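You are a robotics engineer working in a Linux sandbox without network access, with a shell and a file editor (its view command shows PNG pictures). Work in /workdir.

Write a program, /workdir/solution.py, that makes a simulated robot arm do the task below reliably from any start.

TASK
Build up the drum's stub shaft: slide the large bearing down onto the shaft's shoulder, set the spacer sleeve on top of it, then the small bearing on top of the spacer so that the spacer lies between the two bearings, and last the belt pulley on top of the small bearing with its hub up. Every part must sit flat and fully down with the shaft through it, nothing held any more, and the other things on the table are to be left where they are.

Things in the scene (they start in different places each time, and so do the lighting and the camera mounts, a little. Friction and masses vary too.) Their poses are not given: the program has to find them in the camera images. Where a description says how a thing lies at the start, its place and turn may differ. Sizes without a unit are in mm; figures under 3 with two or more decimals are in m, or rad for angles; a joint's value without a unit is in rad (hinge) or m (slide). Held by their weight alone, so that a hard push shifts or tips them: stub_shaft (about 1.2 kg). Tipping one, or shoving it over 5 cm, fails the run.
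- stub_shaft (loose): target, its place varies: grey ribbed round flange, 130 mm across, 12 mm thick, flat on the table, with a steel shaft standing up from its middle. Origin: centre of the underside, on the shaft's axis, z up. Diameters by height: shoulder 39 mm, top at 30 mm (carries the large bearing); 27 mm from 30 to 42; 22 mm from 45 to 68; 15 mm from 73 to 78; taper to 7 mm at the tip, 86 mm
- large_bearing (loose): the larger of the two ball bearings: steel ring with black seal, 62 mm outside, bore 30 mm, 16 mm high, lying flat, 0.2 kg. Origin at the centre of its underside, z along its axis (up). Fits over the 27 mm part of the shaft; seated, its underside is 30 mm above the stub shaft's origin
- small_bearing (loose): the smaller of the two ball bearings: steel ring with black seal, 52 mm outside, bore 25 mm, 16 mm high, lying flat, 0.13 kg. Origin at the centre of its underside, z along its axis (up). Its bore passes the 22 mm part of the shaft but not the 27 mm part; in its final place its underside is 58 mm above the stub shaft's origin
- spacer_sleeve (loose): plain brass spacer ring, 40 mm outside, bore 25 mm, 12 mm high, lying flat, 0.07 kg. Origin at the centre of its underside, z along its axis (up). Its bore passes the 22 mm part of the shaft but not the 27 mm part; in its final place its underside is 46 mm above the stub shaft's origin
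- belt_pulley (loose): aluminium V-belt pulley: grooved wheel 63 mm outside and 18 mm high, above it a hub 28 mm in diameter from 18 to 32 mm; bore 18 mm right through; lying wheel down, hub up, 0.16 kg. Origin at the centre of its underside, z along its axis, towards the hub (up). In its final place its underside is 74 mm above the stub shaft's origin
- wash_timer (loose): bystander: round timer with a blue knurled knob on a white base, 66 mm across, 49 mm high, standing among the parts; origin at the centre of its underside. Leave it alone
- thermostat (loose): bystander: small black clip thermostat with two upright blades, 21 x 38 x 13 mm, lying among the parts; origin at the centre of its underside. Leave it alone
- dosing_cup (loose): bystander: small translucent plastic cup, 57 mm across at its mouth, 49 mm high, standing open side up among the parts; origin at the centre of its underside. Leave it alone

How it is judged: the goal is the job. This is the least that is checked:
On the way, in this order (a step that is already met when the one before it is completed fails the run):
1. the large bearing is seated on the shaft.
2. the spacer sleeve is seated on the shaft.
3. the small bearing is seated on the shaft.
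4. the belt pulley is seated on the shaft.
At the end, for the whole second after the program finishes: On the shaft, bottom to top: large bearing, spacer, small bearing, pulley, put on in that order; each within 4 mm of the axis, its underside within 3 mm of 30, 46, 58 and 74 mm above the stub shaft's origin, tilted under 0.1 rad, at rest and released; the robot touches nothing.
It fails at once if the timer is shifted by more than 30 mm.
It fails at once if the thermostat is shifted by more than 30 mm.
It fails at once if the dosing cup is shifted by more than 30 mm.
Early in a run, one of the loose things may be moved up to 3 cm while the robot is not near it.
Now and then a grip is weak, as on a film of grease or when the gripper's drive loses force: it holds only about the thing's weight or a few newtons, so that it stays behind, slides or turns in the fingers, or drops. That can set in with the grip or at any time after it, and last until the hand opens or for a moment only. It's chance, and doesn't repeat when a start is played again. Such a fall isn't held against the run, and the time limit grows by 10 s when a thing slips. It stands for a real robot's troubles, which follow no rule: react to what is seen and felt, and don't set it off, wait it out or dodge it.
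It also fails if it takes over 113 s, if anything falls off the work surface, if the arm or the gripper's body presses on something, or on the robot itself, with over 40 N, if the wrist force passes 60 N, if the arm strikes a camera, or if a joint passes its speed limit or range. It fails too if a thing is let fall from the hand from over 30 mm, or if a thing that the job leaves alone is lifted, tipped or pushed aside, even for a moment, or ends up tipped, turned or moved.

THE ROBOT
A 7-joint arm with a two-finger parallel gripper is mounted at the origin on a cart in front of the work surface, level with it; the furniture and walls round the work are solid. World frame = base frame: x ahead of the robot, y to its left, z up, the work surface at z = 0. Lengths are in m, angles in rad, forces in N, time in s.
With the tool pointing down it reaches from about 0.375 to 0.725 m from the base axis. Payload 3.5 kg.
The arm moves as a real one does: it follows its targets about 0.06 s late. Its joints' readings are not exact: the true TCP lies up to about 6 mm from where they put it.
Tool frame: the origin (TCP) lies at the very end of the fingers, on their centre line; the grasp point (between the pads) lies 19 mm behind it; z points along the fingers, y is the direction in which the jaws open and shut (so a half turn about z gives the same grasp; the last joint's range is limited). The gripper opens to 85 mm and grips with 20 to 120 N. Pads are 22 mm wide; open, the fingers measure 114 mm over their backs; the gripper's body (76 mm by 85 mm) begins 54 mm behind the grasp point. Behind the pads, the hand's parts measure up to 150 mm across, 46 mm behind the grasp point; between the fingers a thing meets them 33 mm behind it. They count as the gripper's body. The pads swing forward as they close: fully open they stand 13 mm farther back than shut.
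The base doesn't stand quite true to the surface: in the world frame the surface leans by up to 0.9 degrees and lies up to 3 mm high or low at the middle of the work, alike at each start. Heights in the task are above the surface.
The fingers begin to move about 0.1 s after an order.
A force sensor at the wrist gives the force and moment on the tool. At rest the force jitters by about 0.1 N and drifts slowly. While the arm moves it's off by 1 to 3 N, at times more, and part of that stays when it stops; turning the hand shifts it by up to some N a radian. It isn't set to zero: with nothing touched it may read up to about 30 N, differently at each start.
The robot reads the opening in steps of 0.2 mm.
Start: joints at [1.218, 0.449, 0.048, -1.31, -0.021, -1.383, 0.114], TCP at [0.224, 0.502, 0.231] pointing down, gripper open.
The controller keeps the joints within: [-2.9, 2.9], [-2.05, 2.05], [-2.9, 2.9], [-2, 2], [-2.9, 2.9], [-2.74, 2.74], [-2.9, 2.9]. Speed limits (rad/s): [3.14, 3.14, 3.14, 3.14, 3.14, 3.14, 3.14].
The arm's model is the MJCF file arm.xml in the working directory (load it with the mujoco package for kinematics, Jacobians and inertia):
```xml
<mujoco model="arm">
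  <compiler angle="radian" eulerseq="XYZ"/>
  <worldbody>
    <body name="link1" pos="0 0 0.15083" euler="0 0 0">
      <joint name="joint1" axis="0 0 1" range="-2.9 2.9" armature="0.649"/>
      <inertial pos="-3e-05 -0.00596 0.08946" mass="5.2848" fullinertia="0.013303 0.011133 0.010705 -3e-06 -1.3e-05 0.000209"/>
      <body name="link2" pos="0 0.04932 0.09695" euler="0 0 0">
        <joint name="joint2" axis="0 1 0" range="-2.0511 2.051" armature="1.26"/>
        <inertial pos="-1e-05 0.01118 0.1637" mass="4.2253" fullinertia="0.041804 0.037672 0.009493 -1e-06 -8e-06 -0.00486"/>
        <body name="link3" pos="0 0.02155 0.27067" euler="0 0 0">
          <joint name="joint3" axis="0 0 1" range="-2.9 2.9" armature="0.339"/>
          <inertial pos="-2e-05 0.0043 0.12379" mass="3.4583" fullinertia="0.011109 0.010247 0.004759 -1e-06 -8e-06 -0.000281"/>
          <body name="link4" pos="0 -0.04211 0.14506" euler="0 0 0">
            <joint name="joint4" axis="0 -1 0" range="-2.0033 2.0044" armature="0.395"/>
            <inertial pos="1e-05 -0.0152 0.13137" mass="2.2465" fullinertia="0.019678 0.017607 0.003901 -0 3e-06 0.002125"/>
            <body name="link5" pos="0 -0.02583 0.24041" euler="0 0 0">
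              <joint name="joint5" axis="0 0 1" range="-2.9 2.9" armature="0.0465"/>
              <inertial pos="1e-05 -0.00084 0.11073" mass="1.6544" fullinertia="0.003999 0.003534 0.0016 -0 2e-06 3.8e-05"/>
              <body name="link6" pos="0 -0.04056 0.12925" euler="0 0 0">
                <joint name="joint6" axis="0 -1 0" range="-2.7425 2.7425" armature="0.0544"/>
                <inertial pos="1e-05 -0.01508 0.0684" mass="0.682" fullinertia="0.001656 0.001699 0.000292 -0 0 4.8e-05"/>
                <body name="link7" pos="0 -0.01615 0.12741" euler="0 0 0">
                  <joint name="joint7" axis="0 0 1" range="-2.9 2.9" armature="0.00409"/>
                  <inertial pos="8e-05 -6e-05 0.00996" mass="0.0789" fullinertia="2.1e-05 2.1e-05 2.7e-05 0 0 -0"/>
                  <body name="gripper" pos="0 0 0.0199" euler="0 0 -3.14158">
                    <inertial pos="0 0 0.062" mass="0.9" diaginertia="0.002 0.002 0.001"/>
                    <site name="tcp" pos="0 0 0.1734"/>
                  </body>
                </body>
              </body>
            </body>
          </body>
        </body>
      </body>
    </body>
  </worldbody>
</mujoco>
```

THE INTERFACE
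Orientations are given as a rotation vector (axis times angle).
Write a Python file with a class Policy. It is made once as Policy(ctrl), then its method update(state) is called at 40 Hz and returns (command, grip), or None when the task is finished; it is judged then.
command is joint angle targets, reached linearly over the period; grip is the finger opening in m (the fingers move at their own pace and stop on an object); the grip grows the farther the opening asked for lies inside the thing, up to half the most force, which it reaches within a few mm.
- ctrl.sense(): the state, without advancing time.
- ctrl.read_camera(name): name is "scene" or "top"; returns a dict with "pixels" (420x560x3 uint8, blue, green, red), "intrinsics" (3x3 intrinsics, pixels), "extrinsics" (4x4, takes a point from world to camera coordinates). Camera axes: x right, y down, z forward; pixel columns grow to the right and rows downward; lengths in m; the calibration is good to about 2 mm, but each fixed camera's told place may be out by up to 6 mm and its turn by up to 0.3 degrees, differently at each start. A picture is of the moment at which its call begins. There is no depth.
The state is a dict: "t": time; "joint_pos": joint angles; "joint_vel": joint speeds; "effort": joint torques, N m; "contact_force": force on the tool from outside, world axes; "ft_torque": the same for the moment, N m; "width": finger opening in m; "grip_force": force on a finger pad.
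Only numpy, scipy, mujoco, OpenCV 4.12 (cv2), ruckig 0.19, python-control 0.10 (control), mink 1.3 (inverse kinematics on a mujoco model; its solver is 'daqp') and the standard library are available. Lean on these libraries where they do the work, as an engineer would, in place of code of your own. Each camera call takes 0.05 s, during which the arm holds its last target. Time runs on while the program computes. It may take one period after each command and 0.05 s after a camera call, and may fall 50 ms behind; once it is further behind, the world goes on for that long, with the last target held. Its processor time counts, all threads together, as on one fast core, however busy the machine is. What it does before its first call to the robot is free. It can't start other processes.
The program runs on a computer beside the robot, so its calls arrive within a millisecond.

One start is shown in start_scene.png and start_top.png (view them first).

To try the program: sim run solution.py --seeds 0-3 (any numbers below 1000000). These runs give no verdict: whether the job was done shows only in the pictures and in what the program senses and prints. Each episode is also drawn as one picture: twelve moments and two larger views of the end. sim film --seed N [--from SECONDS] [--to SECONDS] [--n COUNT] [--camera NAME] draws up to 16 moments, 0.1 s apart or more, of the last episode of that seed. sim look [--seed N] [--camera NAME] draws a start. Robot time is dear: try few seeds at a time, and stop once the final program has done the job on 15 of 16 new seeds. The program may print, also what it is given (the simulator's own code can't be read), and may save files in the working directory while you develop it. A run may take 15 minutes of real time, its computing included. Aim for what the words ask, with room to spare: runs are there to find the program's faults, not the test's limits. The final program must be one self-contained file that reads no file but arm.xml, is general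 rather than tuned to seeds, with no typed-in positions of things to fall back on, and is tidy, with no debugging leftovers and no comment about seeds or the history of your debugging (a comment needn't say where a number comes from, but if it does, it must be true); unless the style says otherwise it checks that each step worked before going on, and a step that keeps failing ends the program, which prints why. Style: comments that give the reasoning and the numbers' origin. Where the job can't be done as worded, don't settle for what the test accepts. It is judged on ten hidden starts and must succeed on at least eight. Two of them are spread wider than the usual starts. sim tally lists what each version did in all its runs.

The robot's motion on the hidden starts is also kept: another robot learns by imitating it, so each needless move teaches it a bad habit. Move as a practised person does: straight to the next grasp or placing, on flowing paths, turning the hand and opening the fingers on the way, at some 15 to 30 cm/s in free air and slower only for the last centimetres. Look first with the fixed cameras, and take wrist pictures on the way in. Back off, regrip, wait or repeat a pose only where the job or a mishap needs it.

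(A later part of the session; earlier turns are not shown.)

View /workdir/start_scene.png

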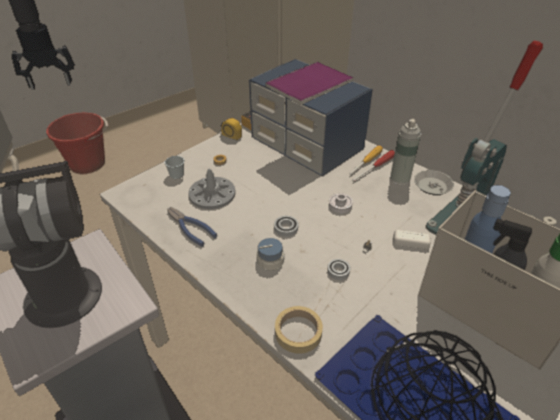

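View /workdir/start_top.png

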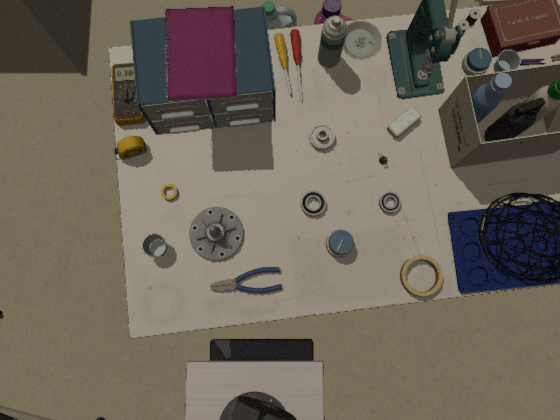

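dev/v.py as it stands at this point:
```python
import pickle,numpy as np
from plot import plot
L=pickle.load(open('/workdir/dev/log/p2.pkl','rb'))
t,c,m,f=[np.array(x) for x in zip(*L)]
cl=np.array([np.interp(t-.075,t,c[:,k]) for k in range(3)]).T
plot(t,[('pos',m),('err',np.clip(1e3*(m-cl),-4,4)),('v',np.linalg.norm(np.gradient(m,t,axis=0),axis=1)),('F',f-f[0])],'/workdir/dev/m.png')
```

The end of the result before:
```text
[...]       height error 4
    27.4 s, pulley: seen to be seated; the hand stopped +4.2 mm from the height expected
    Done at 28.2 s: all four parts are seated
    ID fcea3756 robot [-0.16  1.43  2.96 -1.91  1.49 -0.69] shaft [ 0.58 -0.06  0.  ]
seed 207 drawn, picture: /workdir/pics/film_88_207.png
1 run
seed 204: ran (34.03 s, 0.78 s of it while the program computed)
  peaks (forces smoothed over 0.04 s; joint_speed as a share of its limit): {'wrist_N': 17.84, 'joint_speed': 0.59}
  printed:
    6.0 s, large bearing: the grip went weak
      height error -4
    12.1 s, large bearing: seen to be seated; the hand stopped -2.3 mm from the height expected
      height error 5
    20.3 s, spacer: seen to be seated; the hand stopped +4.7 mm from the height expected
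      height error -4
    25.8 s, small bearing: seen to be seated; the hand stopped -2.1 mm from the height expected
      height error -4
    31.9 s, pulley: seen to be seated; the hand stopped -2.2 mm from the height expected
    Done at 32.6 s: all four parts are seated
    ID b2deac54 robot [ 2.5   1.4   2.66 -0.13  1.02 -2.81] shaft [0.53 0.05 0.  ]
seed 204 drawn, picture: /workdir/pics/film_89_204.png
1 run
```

```bash
cd /workdir && OMP_NUM_THREADS=1 python dev/dry.py 2>&1 | grep -c Done; awk 'length>120' solution.py; md5sum solution.py && sim run solution.py --seeds 208-211 2>&1 | tail -60
```

```text
48
8228e0af81a6bd680bc0b97826998036  solution.py
seed 208: ran (30.31 s, 0.81 s of it while the program computed)
  peaks (forces smoothed over 0.04 s; joint_speed as a share of its limit): {'wrist_N': 15.71, 'joint_speed': 0.27}
  printed:
    7.2 s, large bearing: felt to be seated; the hand stopped +0.3 mm from the height expected
    14.0 s, spacer: felt to be seated; the hand stopped -0.1 mm from the height expected
    21.5 s, small bearing: felt to be seated; the hand stopped -0.3 mm from the height expected
    28.3 s, pulley: felt to be seated; the hand stopped -0.1 mm from the height expected
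    Done at 29.0 s: all four parts are seated
seed 209: ran (30.7 s, 0.82 s of it while the program computed)
  peaks (forces smoothed over 0.04 s; joint_speed as a share of its limit): {'wrist_N': 16.72, 'joint_speed': 0.23}
  printed:
    9.3 s, large bearing: felt to be seated; the hand stopped -0.5 mm from the height expected
    16.6 s, spacer: felt to be seated; the hand stopped -0.0 mm from the height expected
    23.5 s, small bearing: felt to be seated; the hand stopped -0.2 mm from the height expected
    28.7 s, pulley: felt to be seated; the hand stopped +0.1 mm from the height expected
    Done at 29.4 s: all four parts are seated
seed 210: ran (28.92 s, 0.82 s of it while the program computed)
  peaks (forces smoothed over 0.04 s; joint_speed as a share of its limit): {'wrist_N': 17.91, 'joint_speed': 0.26}
  printed:
    9.3 s, large bearing: felt to be seated; the hand stopped -0.7 mm from the height expected
    14.8 s, spacer: felt to be seated; the hand stopped -0.1 mm from the height expected
    21.4 s, small bearing: felt to be seated; the hand stopped -0.7 mm from the height expected
    26.9 s, pulley: felt to be seated; the hand stopped -0.4 mm from the height expected
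    Done at 27.6 s: all four parts are seated
seed 211: ran (29.87 s, 0.94 s of it while the program computed)
  peaks (forces smoothed over 0.04 s; joint_speed as a share of its limit): {'wrist_N': 16.17, 'joint_speed': 0.49}
  printed:
    9.6 s, large bearing: felt to be seated; the hand stopped -0.1 mm from the height expected
    17.1 s, spacer: felt to be seated; the hand stopped +0.2 mm from the height expected
    23.2 s, small bearing: felt to be seated; the hand stopped -0.3 mm from the height expected
    27.8 s, pulley: felt to be seated; the hand stopped -0.2 mm from the height expected
    Done at 28.6 s: all four parts are seated
seed 208 drawn, picture: /workdir/pics/film_93_208.png
seed 209 drawn, picture: /workdir/pics/film_93_209.png
seed 210 drawn, picture: /workdir/pics/film_93_210.png
seed 211 drawn, picture: /workdir/pics/film_93_211.png
4 run
```

```bash
cd /workdir && cat > dev/ends.py <<'EOF'
import sys,glob,cv2,numpy as np
rows=[]
for s in sys.argv[1:]:
    f=max(glob.glob(f'/workdir/pics/film_*_{s}.png'),key=lambda n:int(n.split('_')[-2]));im=cv2.imread(f)
    first=cv2.resize(im[:225,:300],(600,450),interpolation=cv2.INTER_CUBIC);cv2.putText(first,s,(10,440),0,1,(0,255,255),2)
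    rows.append(np.hstack([first,im[675:1125,600:],im[675:1125,:600]]))
cv2.imwrite('/workdir/dev/m.png',np.vstack(rows))
EOF
python dev/ends.py 208 209 210 211
```

View /workdir/dev/m.png

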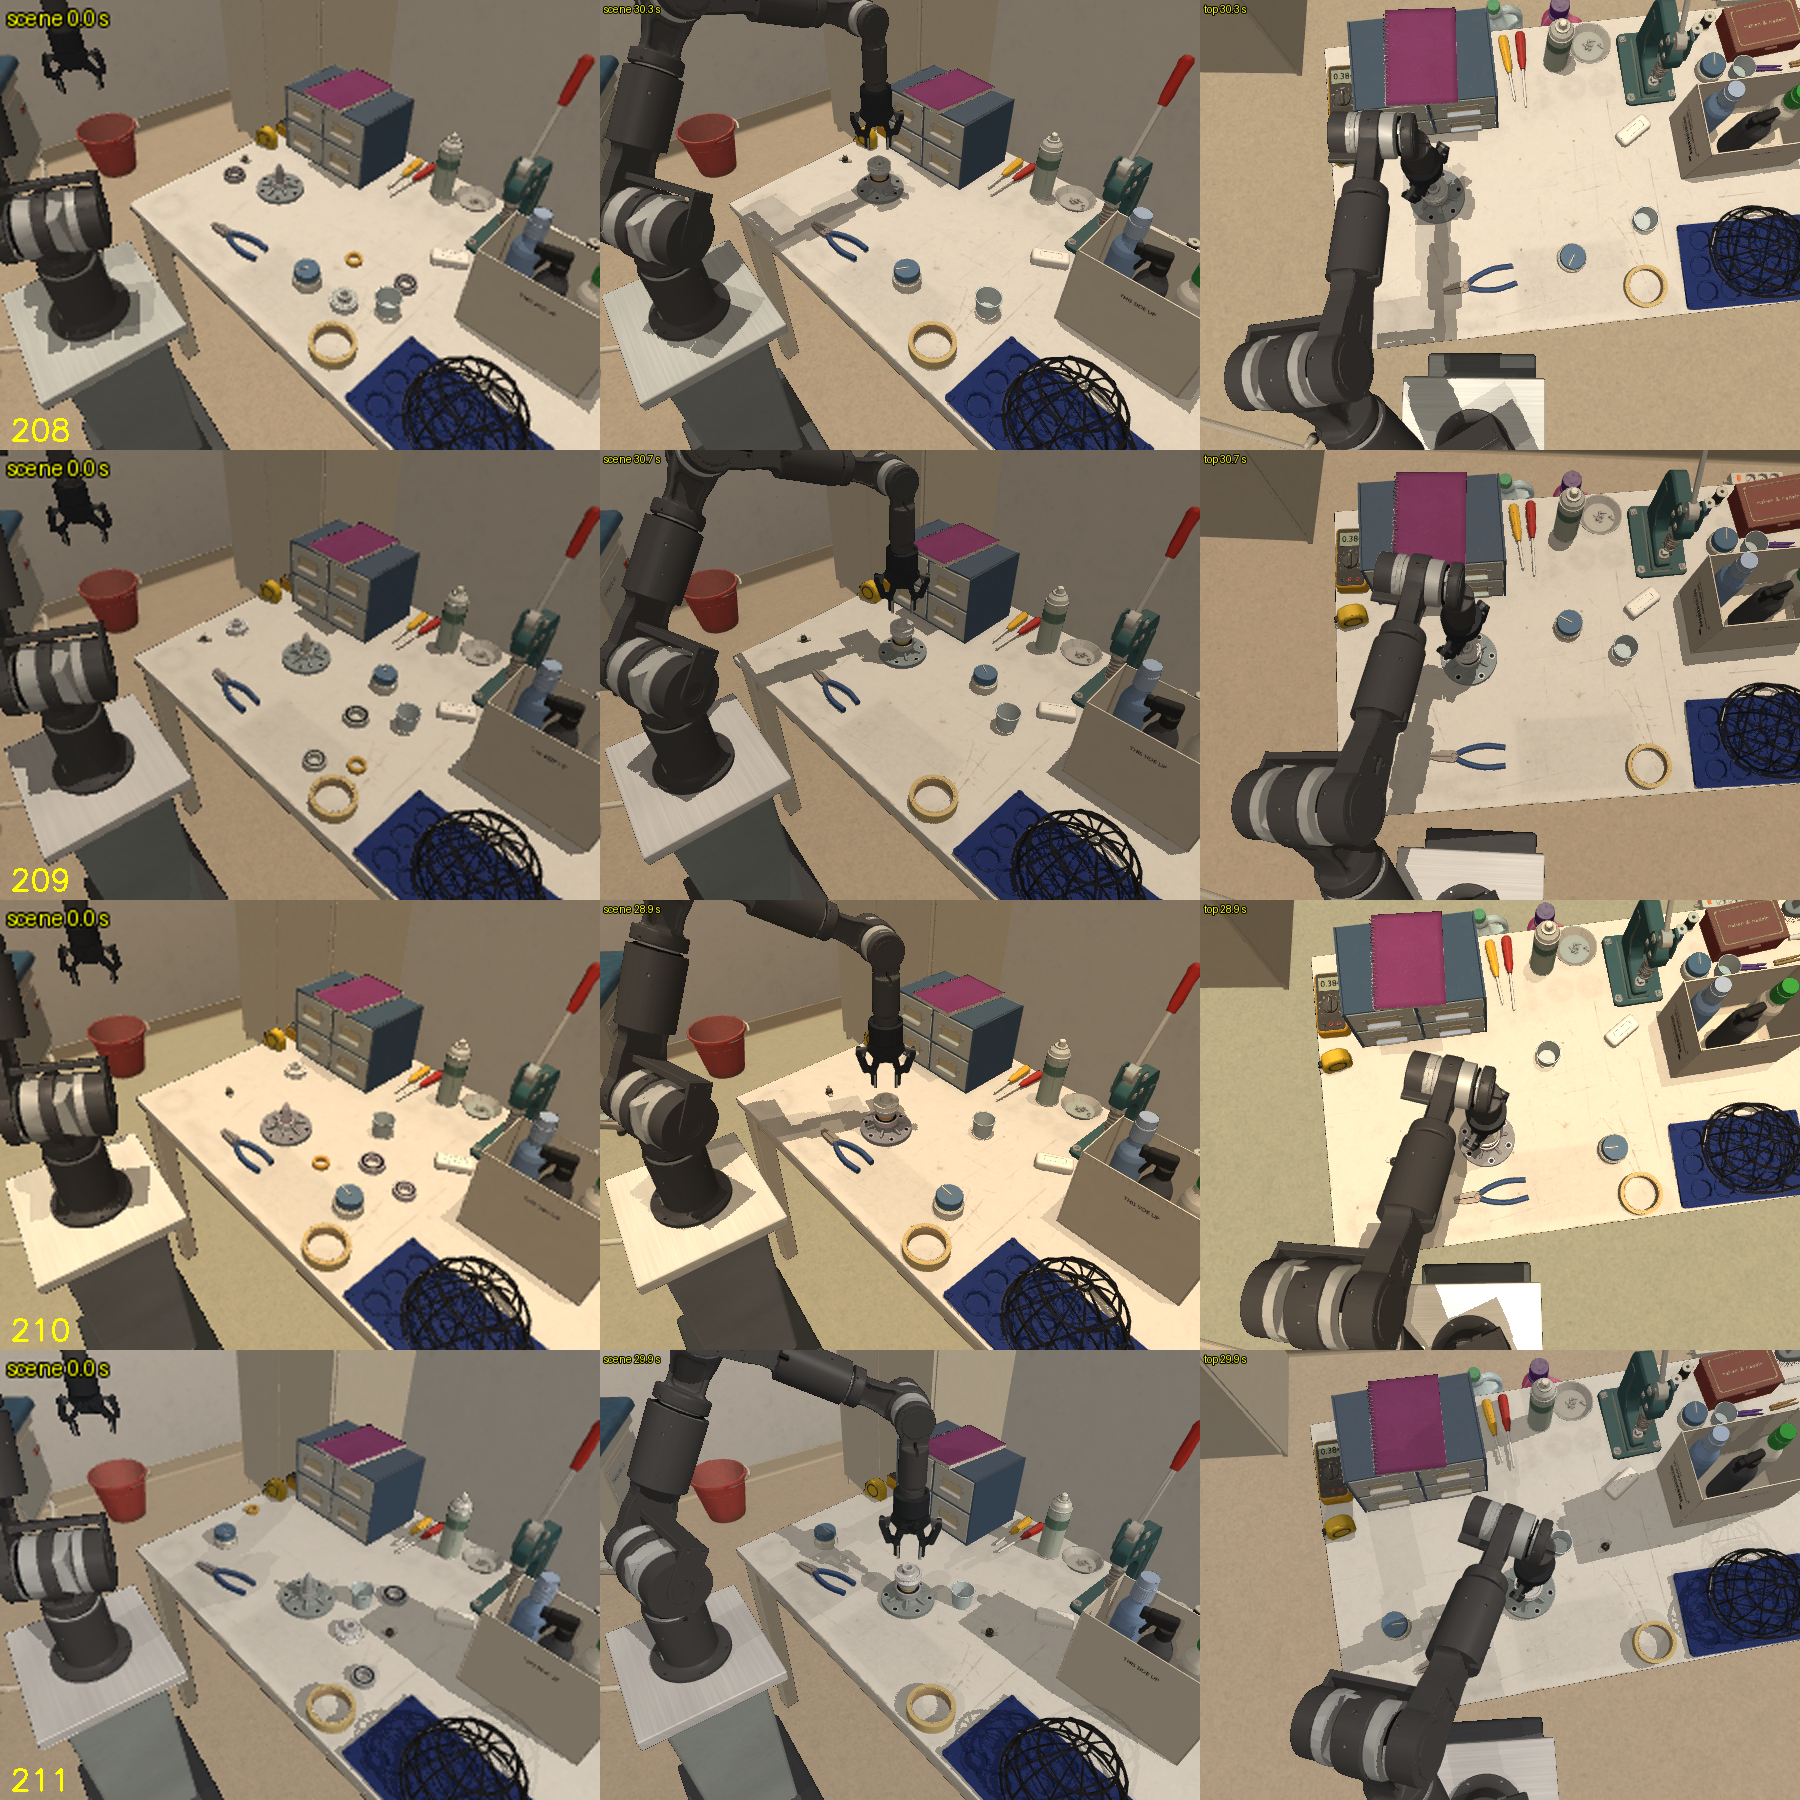

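```bash
cd /workdir && cat > dev/ends2.py <<'EOF'
import sys,glob,cv2,numpy as np
rows=[]
for s in sys.argv[1:]:
    f=max(glob.glob(f'/workdir/pics/film_*_{s}.png'),key=lambda n:int(n.split('_')[-2]));im=cv2.imread(f)
    a,b=im[:225,:300][60:190,70:250],im[450:675,900:1200][60:190,70:250]
    d=np.uint8(np.clip(128+2*(np.int32(b)-a),0,255))
    r=cv2.resize(np.hstack([a,b,d]),None,fx=3.3,fy=3.3,interpolation=cv2.INTER_CUBIC);cv2.putText(r,s,(10,420),0,1,(0,255,255),2);rows.append(r)
cv2.imwrite('/workdir/dev/m.png',np.vstack(rows))
EOF
python dev/ends2.py 208 209 210 211
```

View /workdir/dev/m.png

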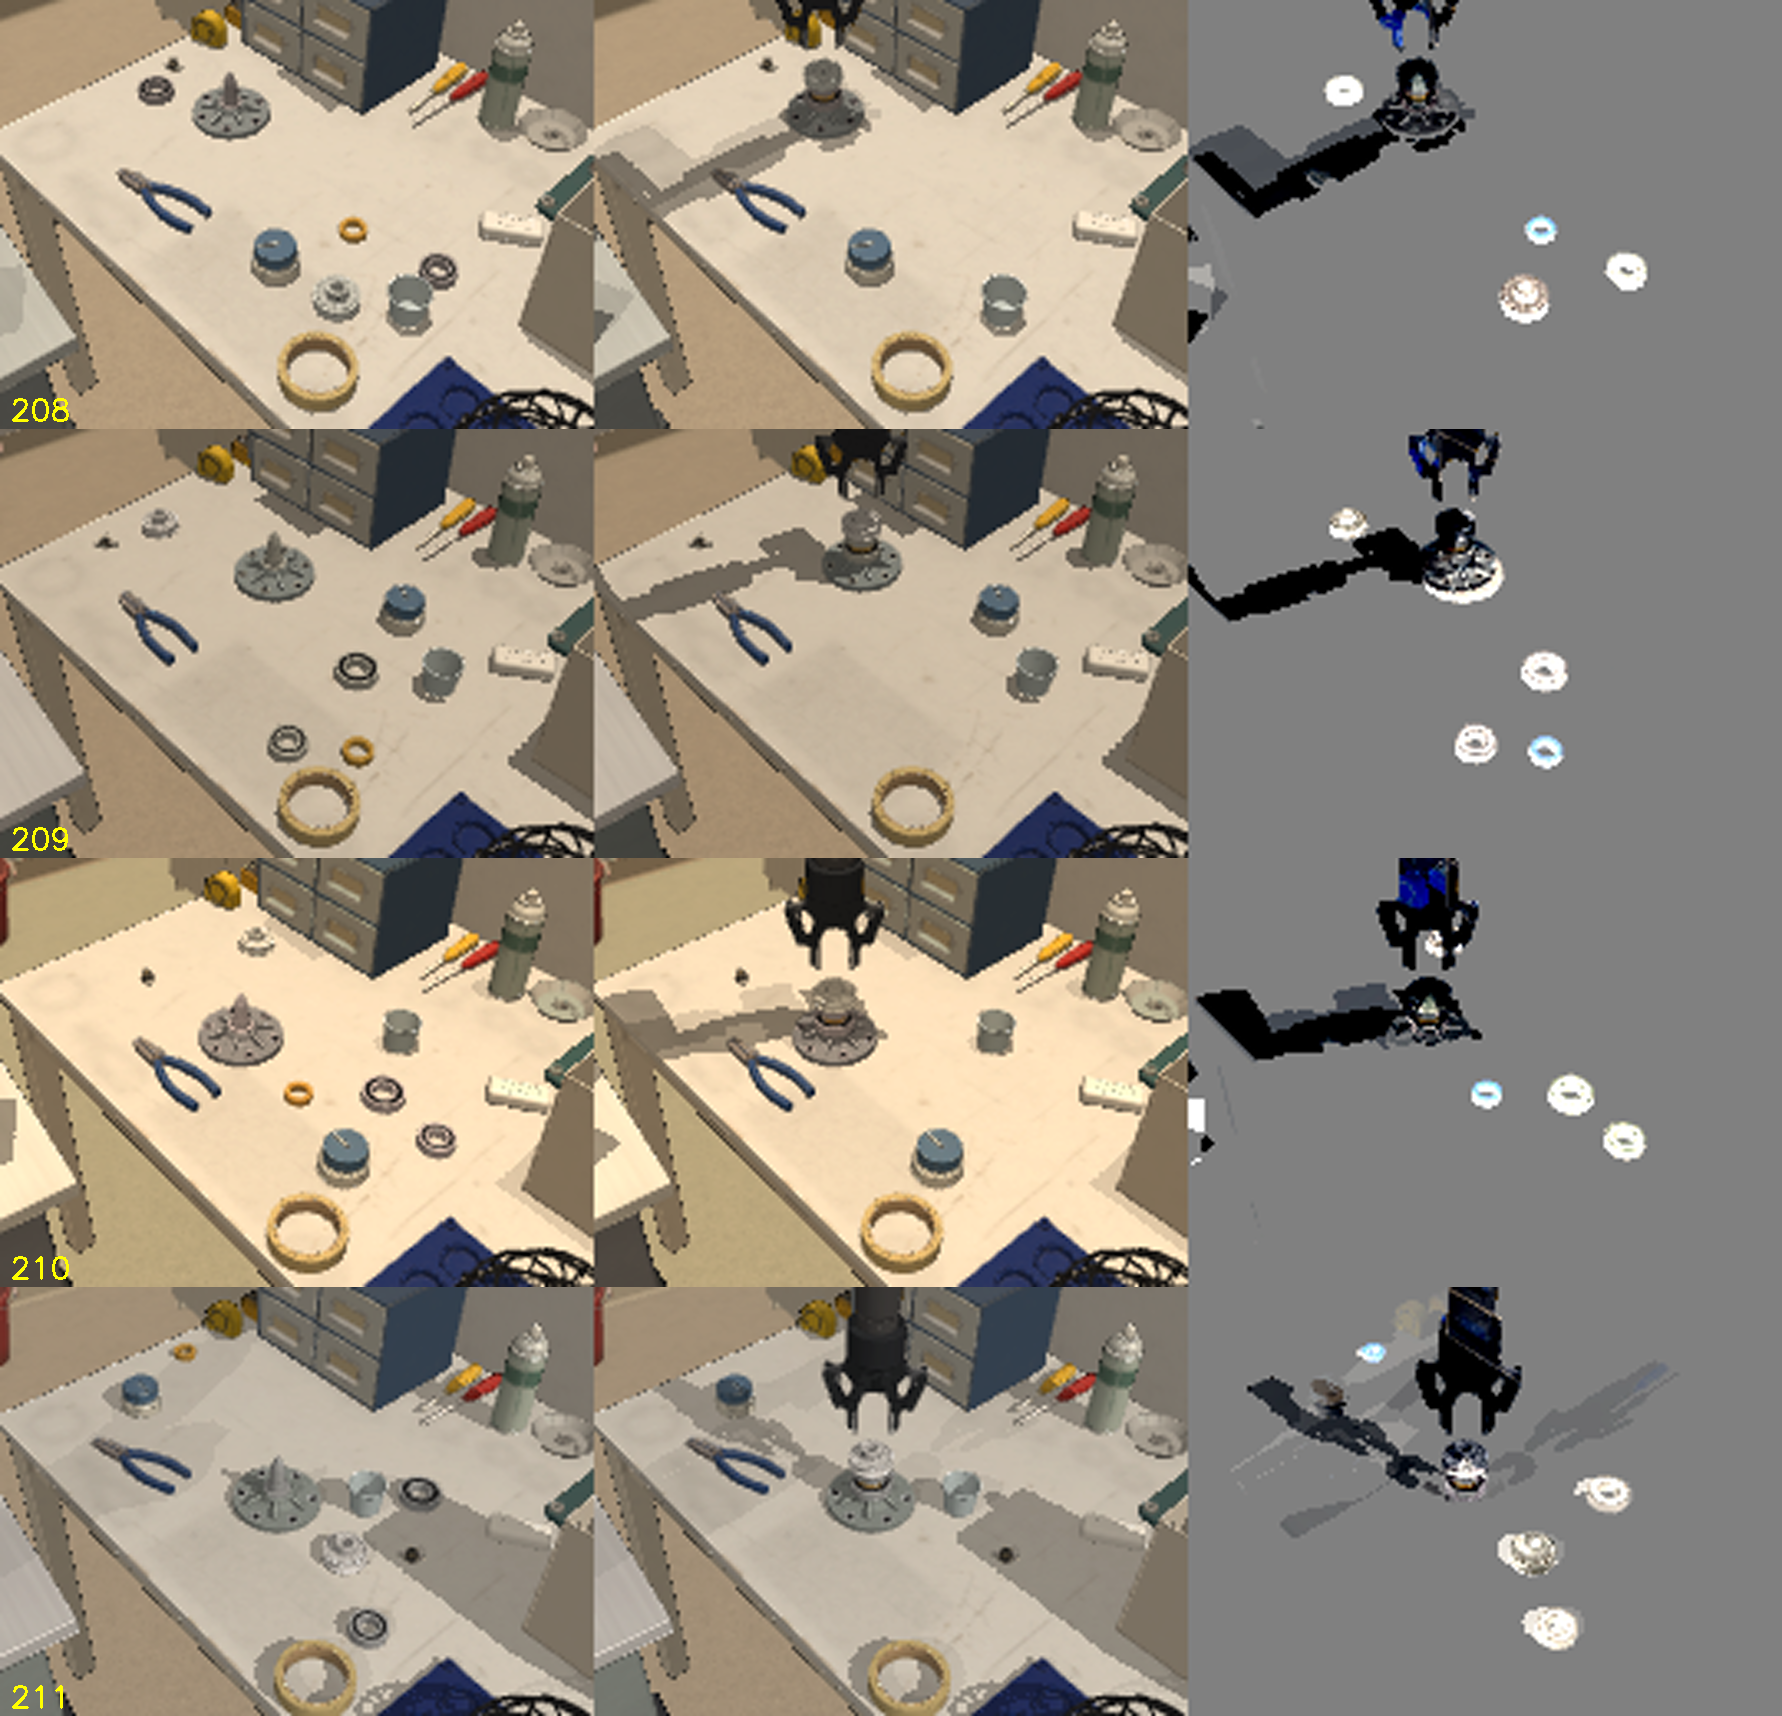

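```bash
cd /workdir && sim run solution.py --seeds 212-215 2>&1 | grep -v drawn; python dev/ends2.py 212 213 214 215; python - <<'EOF'
import cv2,numpy as np
im=cv2.imread('/workdir/pics/film_93_209.png')
fr=[im[225*(k//4):225*(k//4)+225,300*(k%4):300*(k%4)+300][70:135,120:190] for k in (0,1,2,4,8,11)]
o=cv2.resize(np.hstack(fr),None,fx=4,fy=4,interpolation=cv2.INTER_CUBIC);cv2.line(o,(0,171),(2000,171),(0,0,255))
cv2.imwrite('/workdir/dev/z1.png',o)
EOF
```

View /workdir/dev/z1.png

View /workdir/dev/m.png

```text
seed 212: ran (27.57 s, 0.8 s of it while the program computed)
  peaks (forces smoothed over 0.04 s; joint_speed as a share of its limit): {'wrist_N': 17.58, 'joint_speed': 0.33}
  printed:
    7.7 s, large bearing: felt to be seated; the hand stopped +0.6 mm from the height expected
    14.9 s, spacer: felt to be seated; the hand stopped -0.1 mm from the height expected
    20.3 s, small bearing: felt to be seated; the hand stopped +0.5 mm from the height expected
    25.6 s, pulley: felt to be seated; the hand stopped +0.8 mm from the height expected
    Done at 26.3 s: all four parts are seated
seed 213: ran (29.02 s, 0.82 s of it while the program computed)
  peaks (forces smoothed over 0.04 s; joint_speed as a share of its limit): {'wrist_N': 21.55, 'joint_speed': 0.34}
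  printed:
    9.1 s, large bearing: felt to be seated; the hand stopped -0.1 mm from the height expected
    15.7 s, spacer: felt to be seated; the hand stopped -0.0 mm from the height expected
    21.7 s, small bearing: felt to be seated; the hand stopped +0.0 mm from the height expected
    27.0 s, pulley: felt to be seated; the hand stopped -0.1 mm from the height expected
    Done at 27.7 s: all four parts are seated
seed 214: ran (29.61 s, 0.83 s of it while the program computed)
  peaks (forces smoothed over 0.04 s; joint_speed as a share of its limit): {'wrist_N': 20.96, 'joint_speed': 0.24}
  printed:
    9.1 s, large bearing: felt to be seated; the hand stopped -0.2 mm from the height expected
    14.8 s, spacer: felt to be seated; the hand stopped +0.1 mm from the height expected
    20.8 s, small bearing: felt to be seated; the hand stopped -0.2 mm from the height expected
    27.6 s, pulley: seen to be seated; the hand stopped +2.8 mm from the height expected
    Done at 28.3 s: all four parts are seated
seed 215: ran (29.36 s, 0.83 s of it while the program computed)
  peaks (forces smoothed over 0.04 s; joint_speed as a share of its limit): {'wrist_N': 18.85, 'joint_speed': 0.4}
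  printed:
    4.5 s, large bearing: it slipped out of the fingers
    10.5 s, large bearing: felt to be seated; the hand stopped +0.6 mm from the height expected
    16.3 s, spacer: felt to be seated; the hand stopped +0.7 mm from the height expected
    22.7 s, small bearing: felt to be seated; the hand stopped -0.3 mm from the height expected
    27.3 s, pulley: felt to be seated; the hand stopped +0.0 mm from the height expected
    Done at 28.1 s: all four parts are seated
4 run
```

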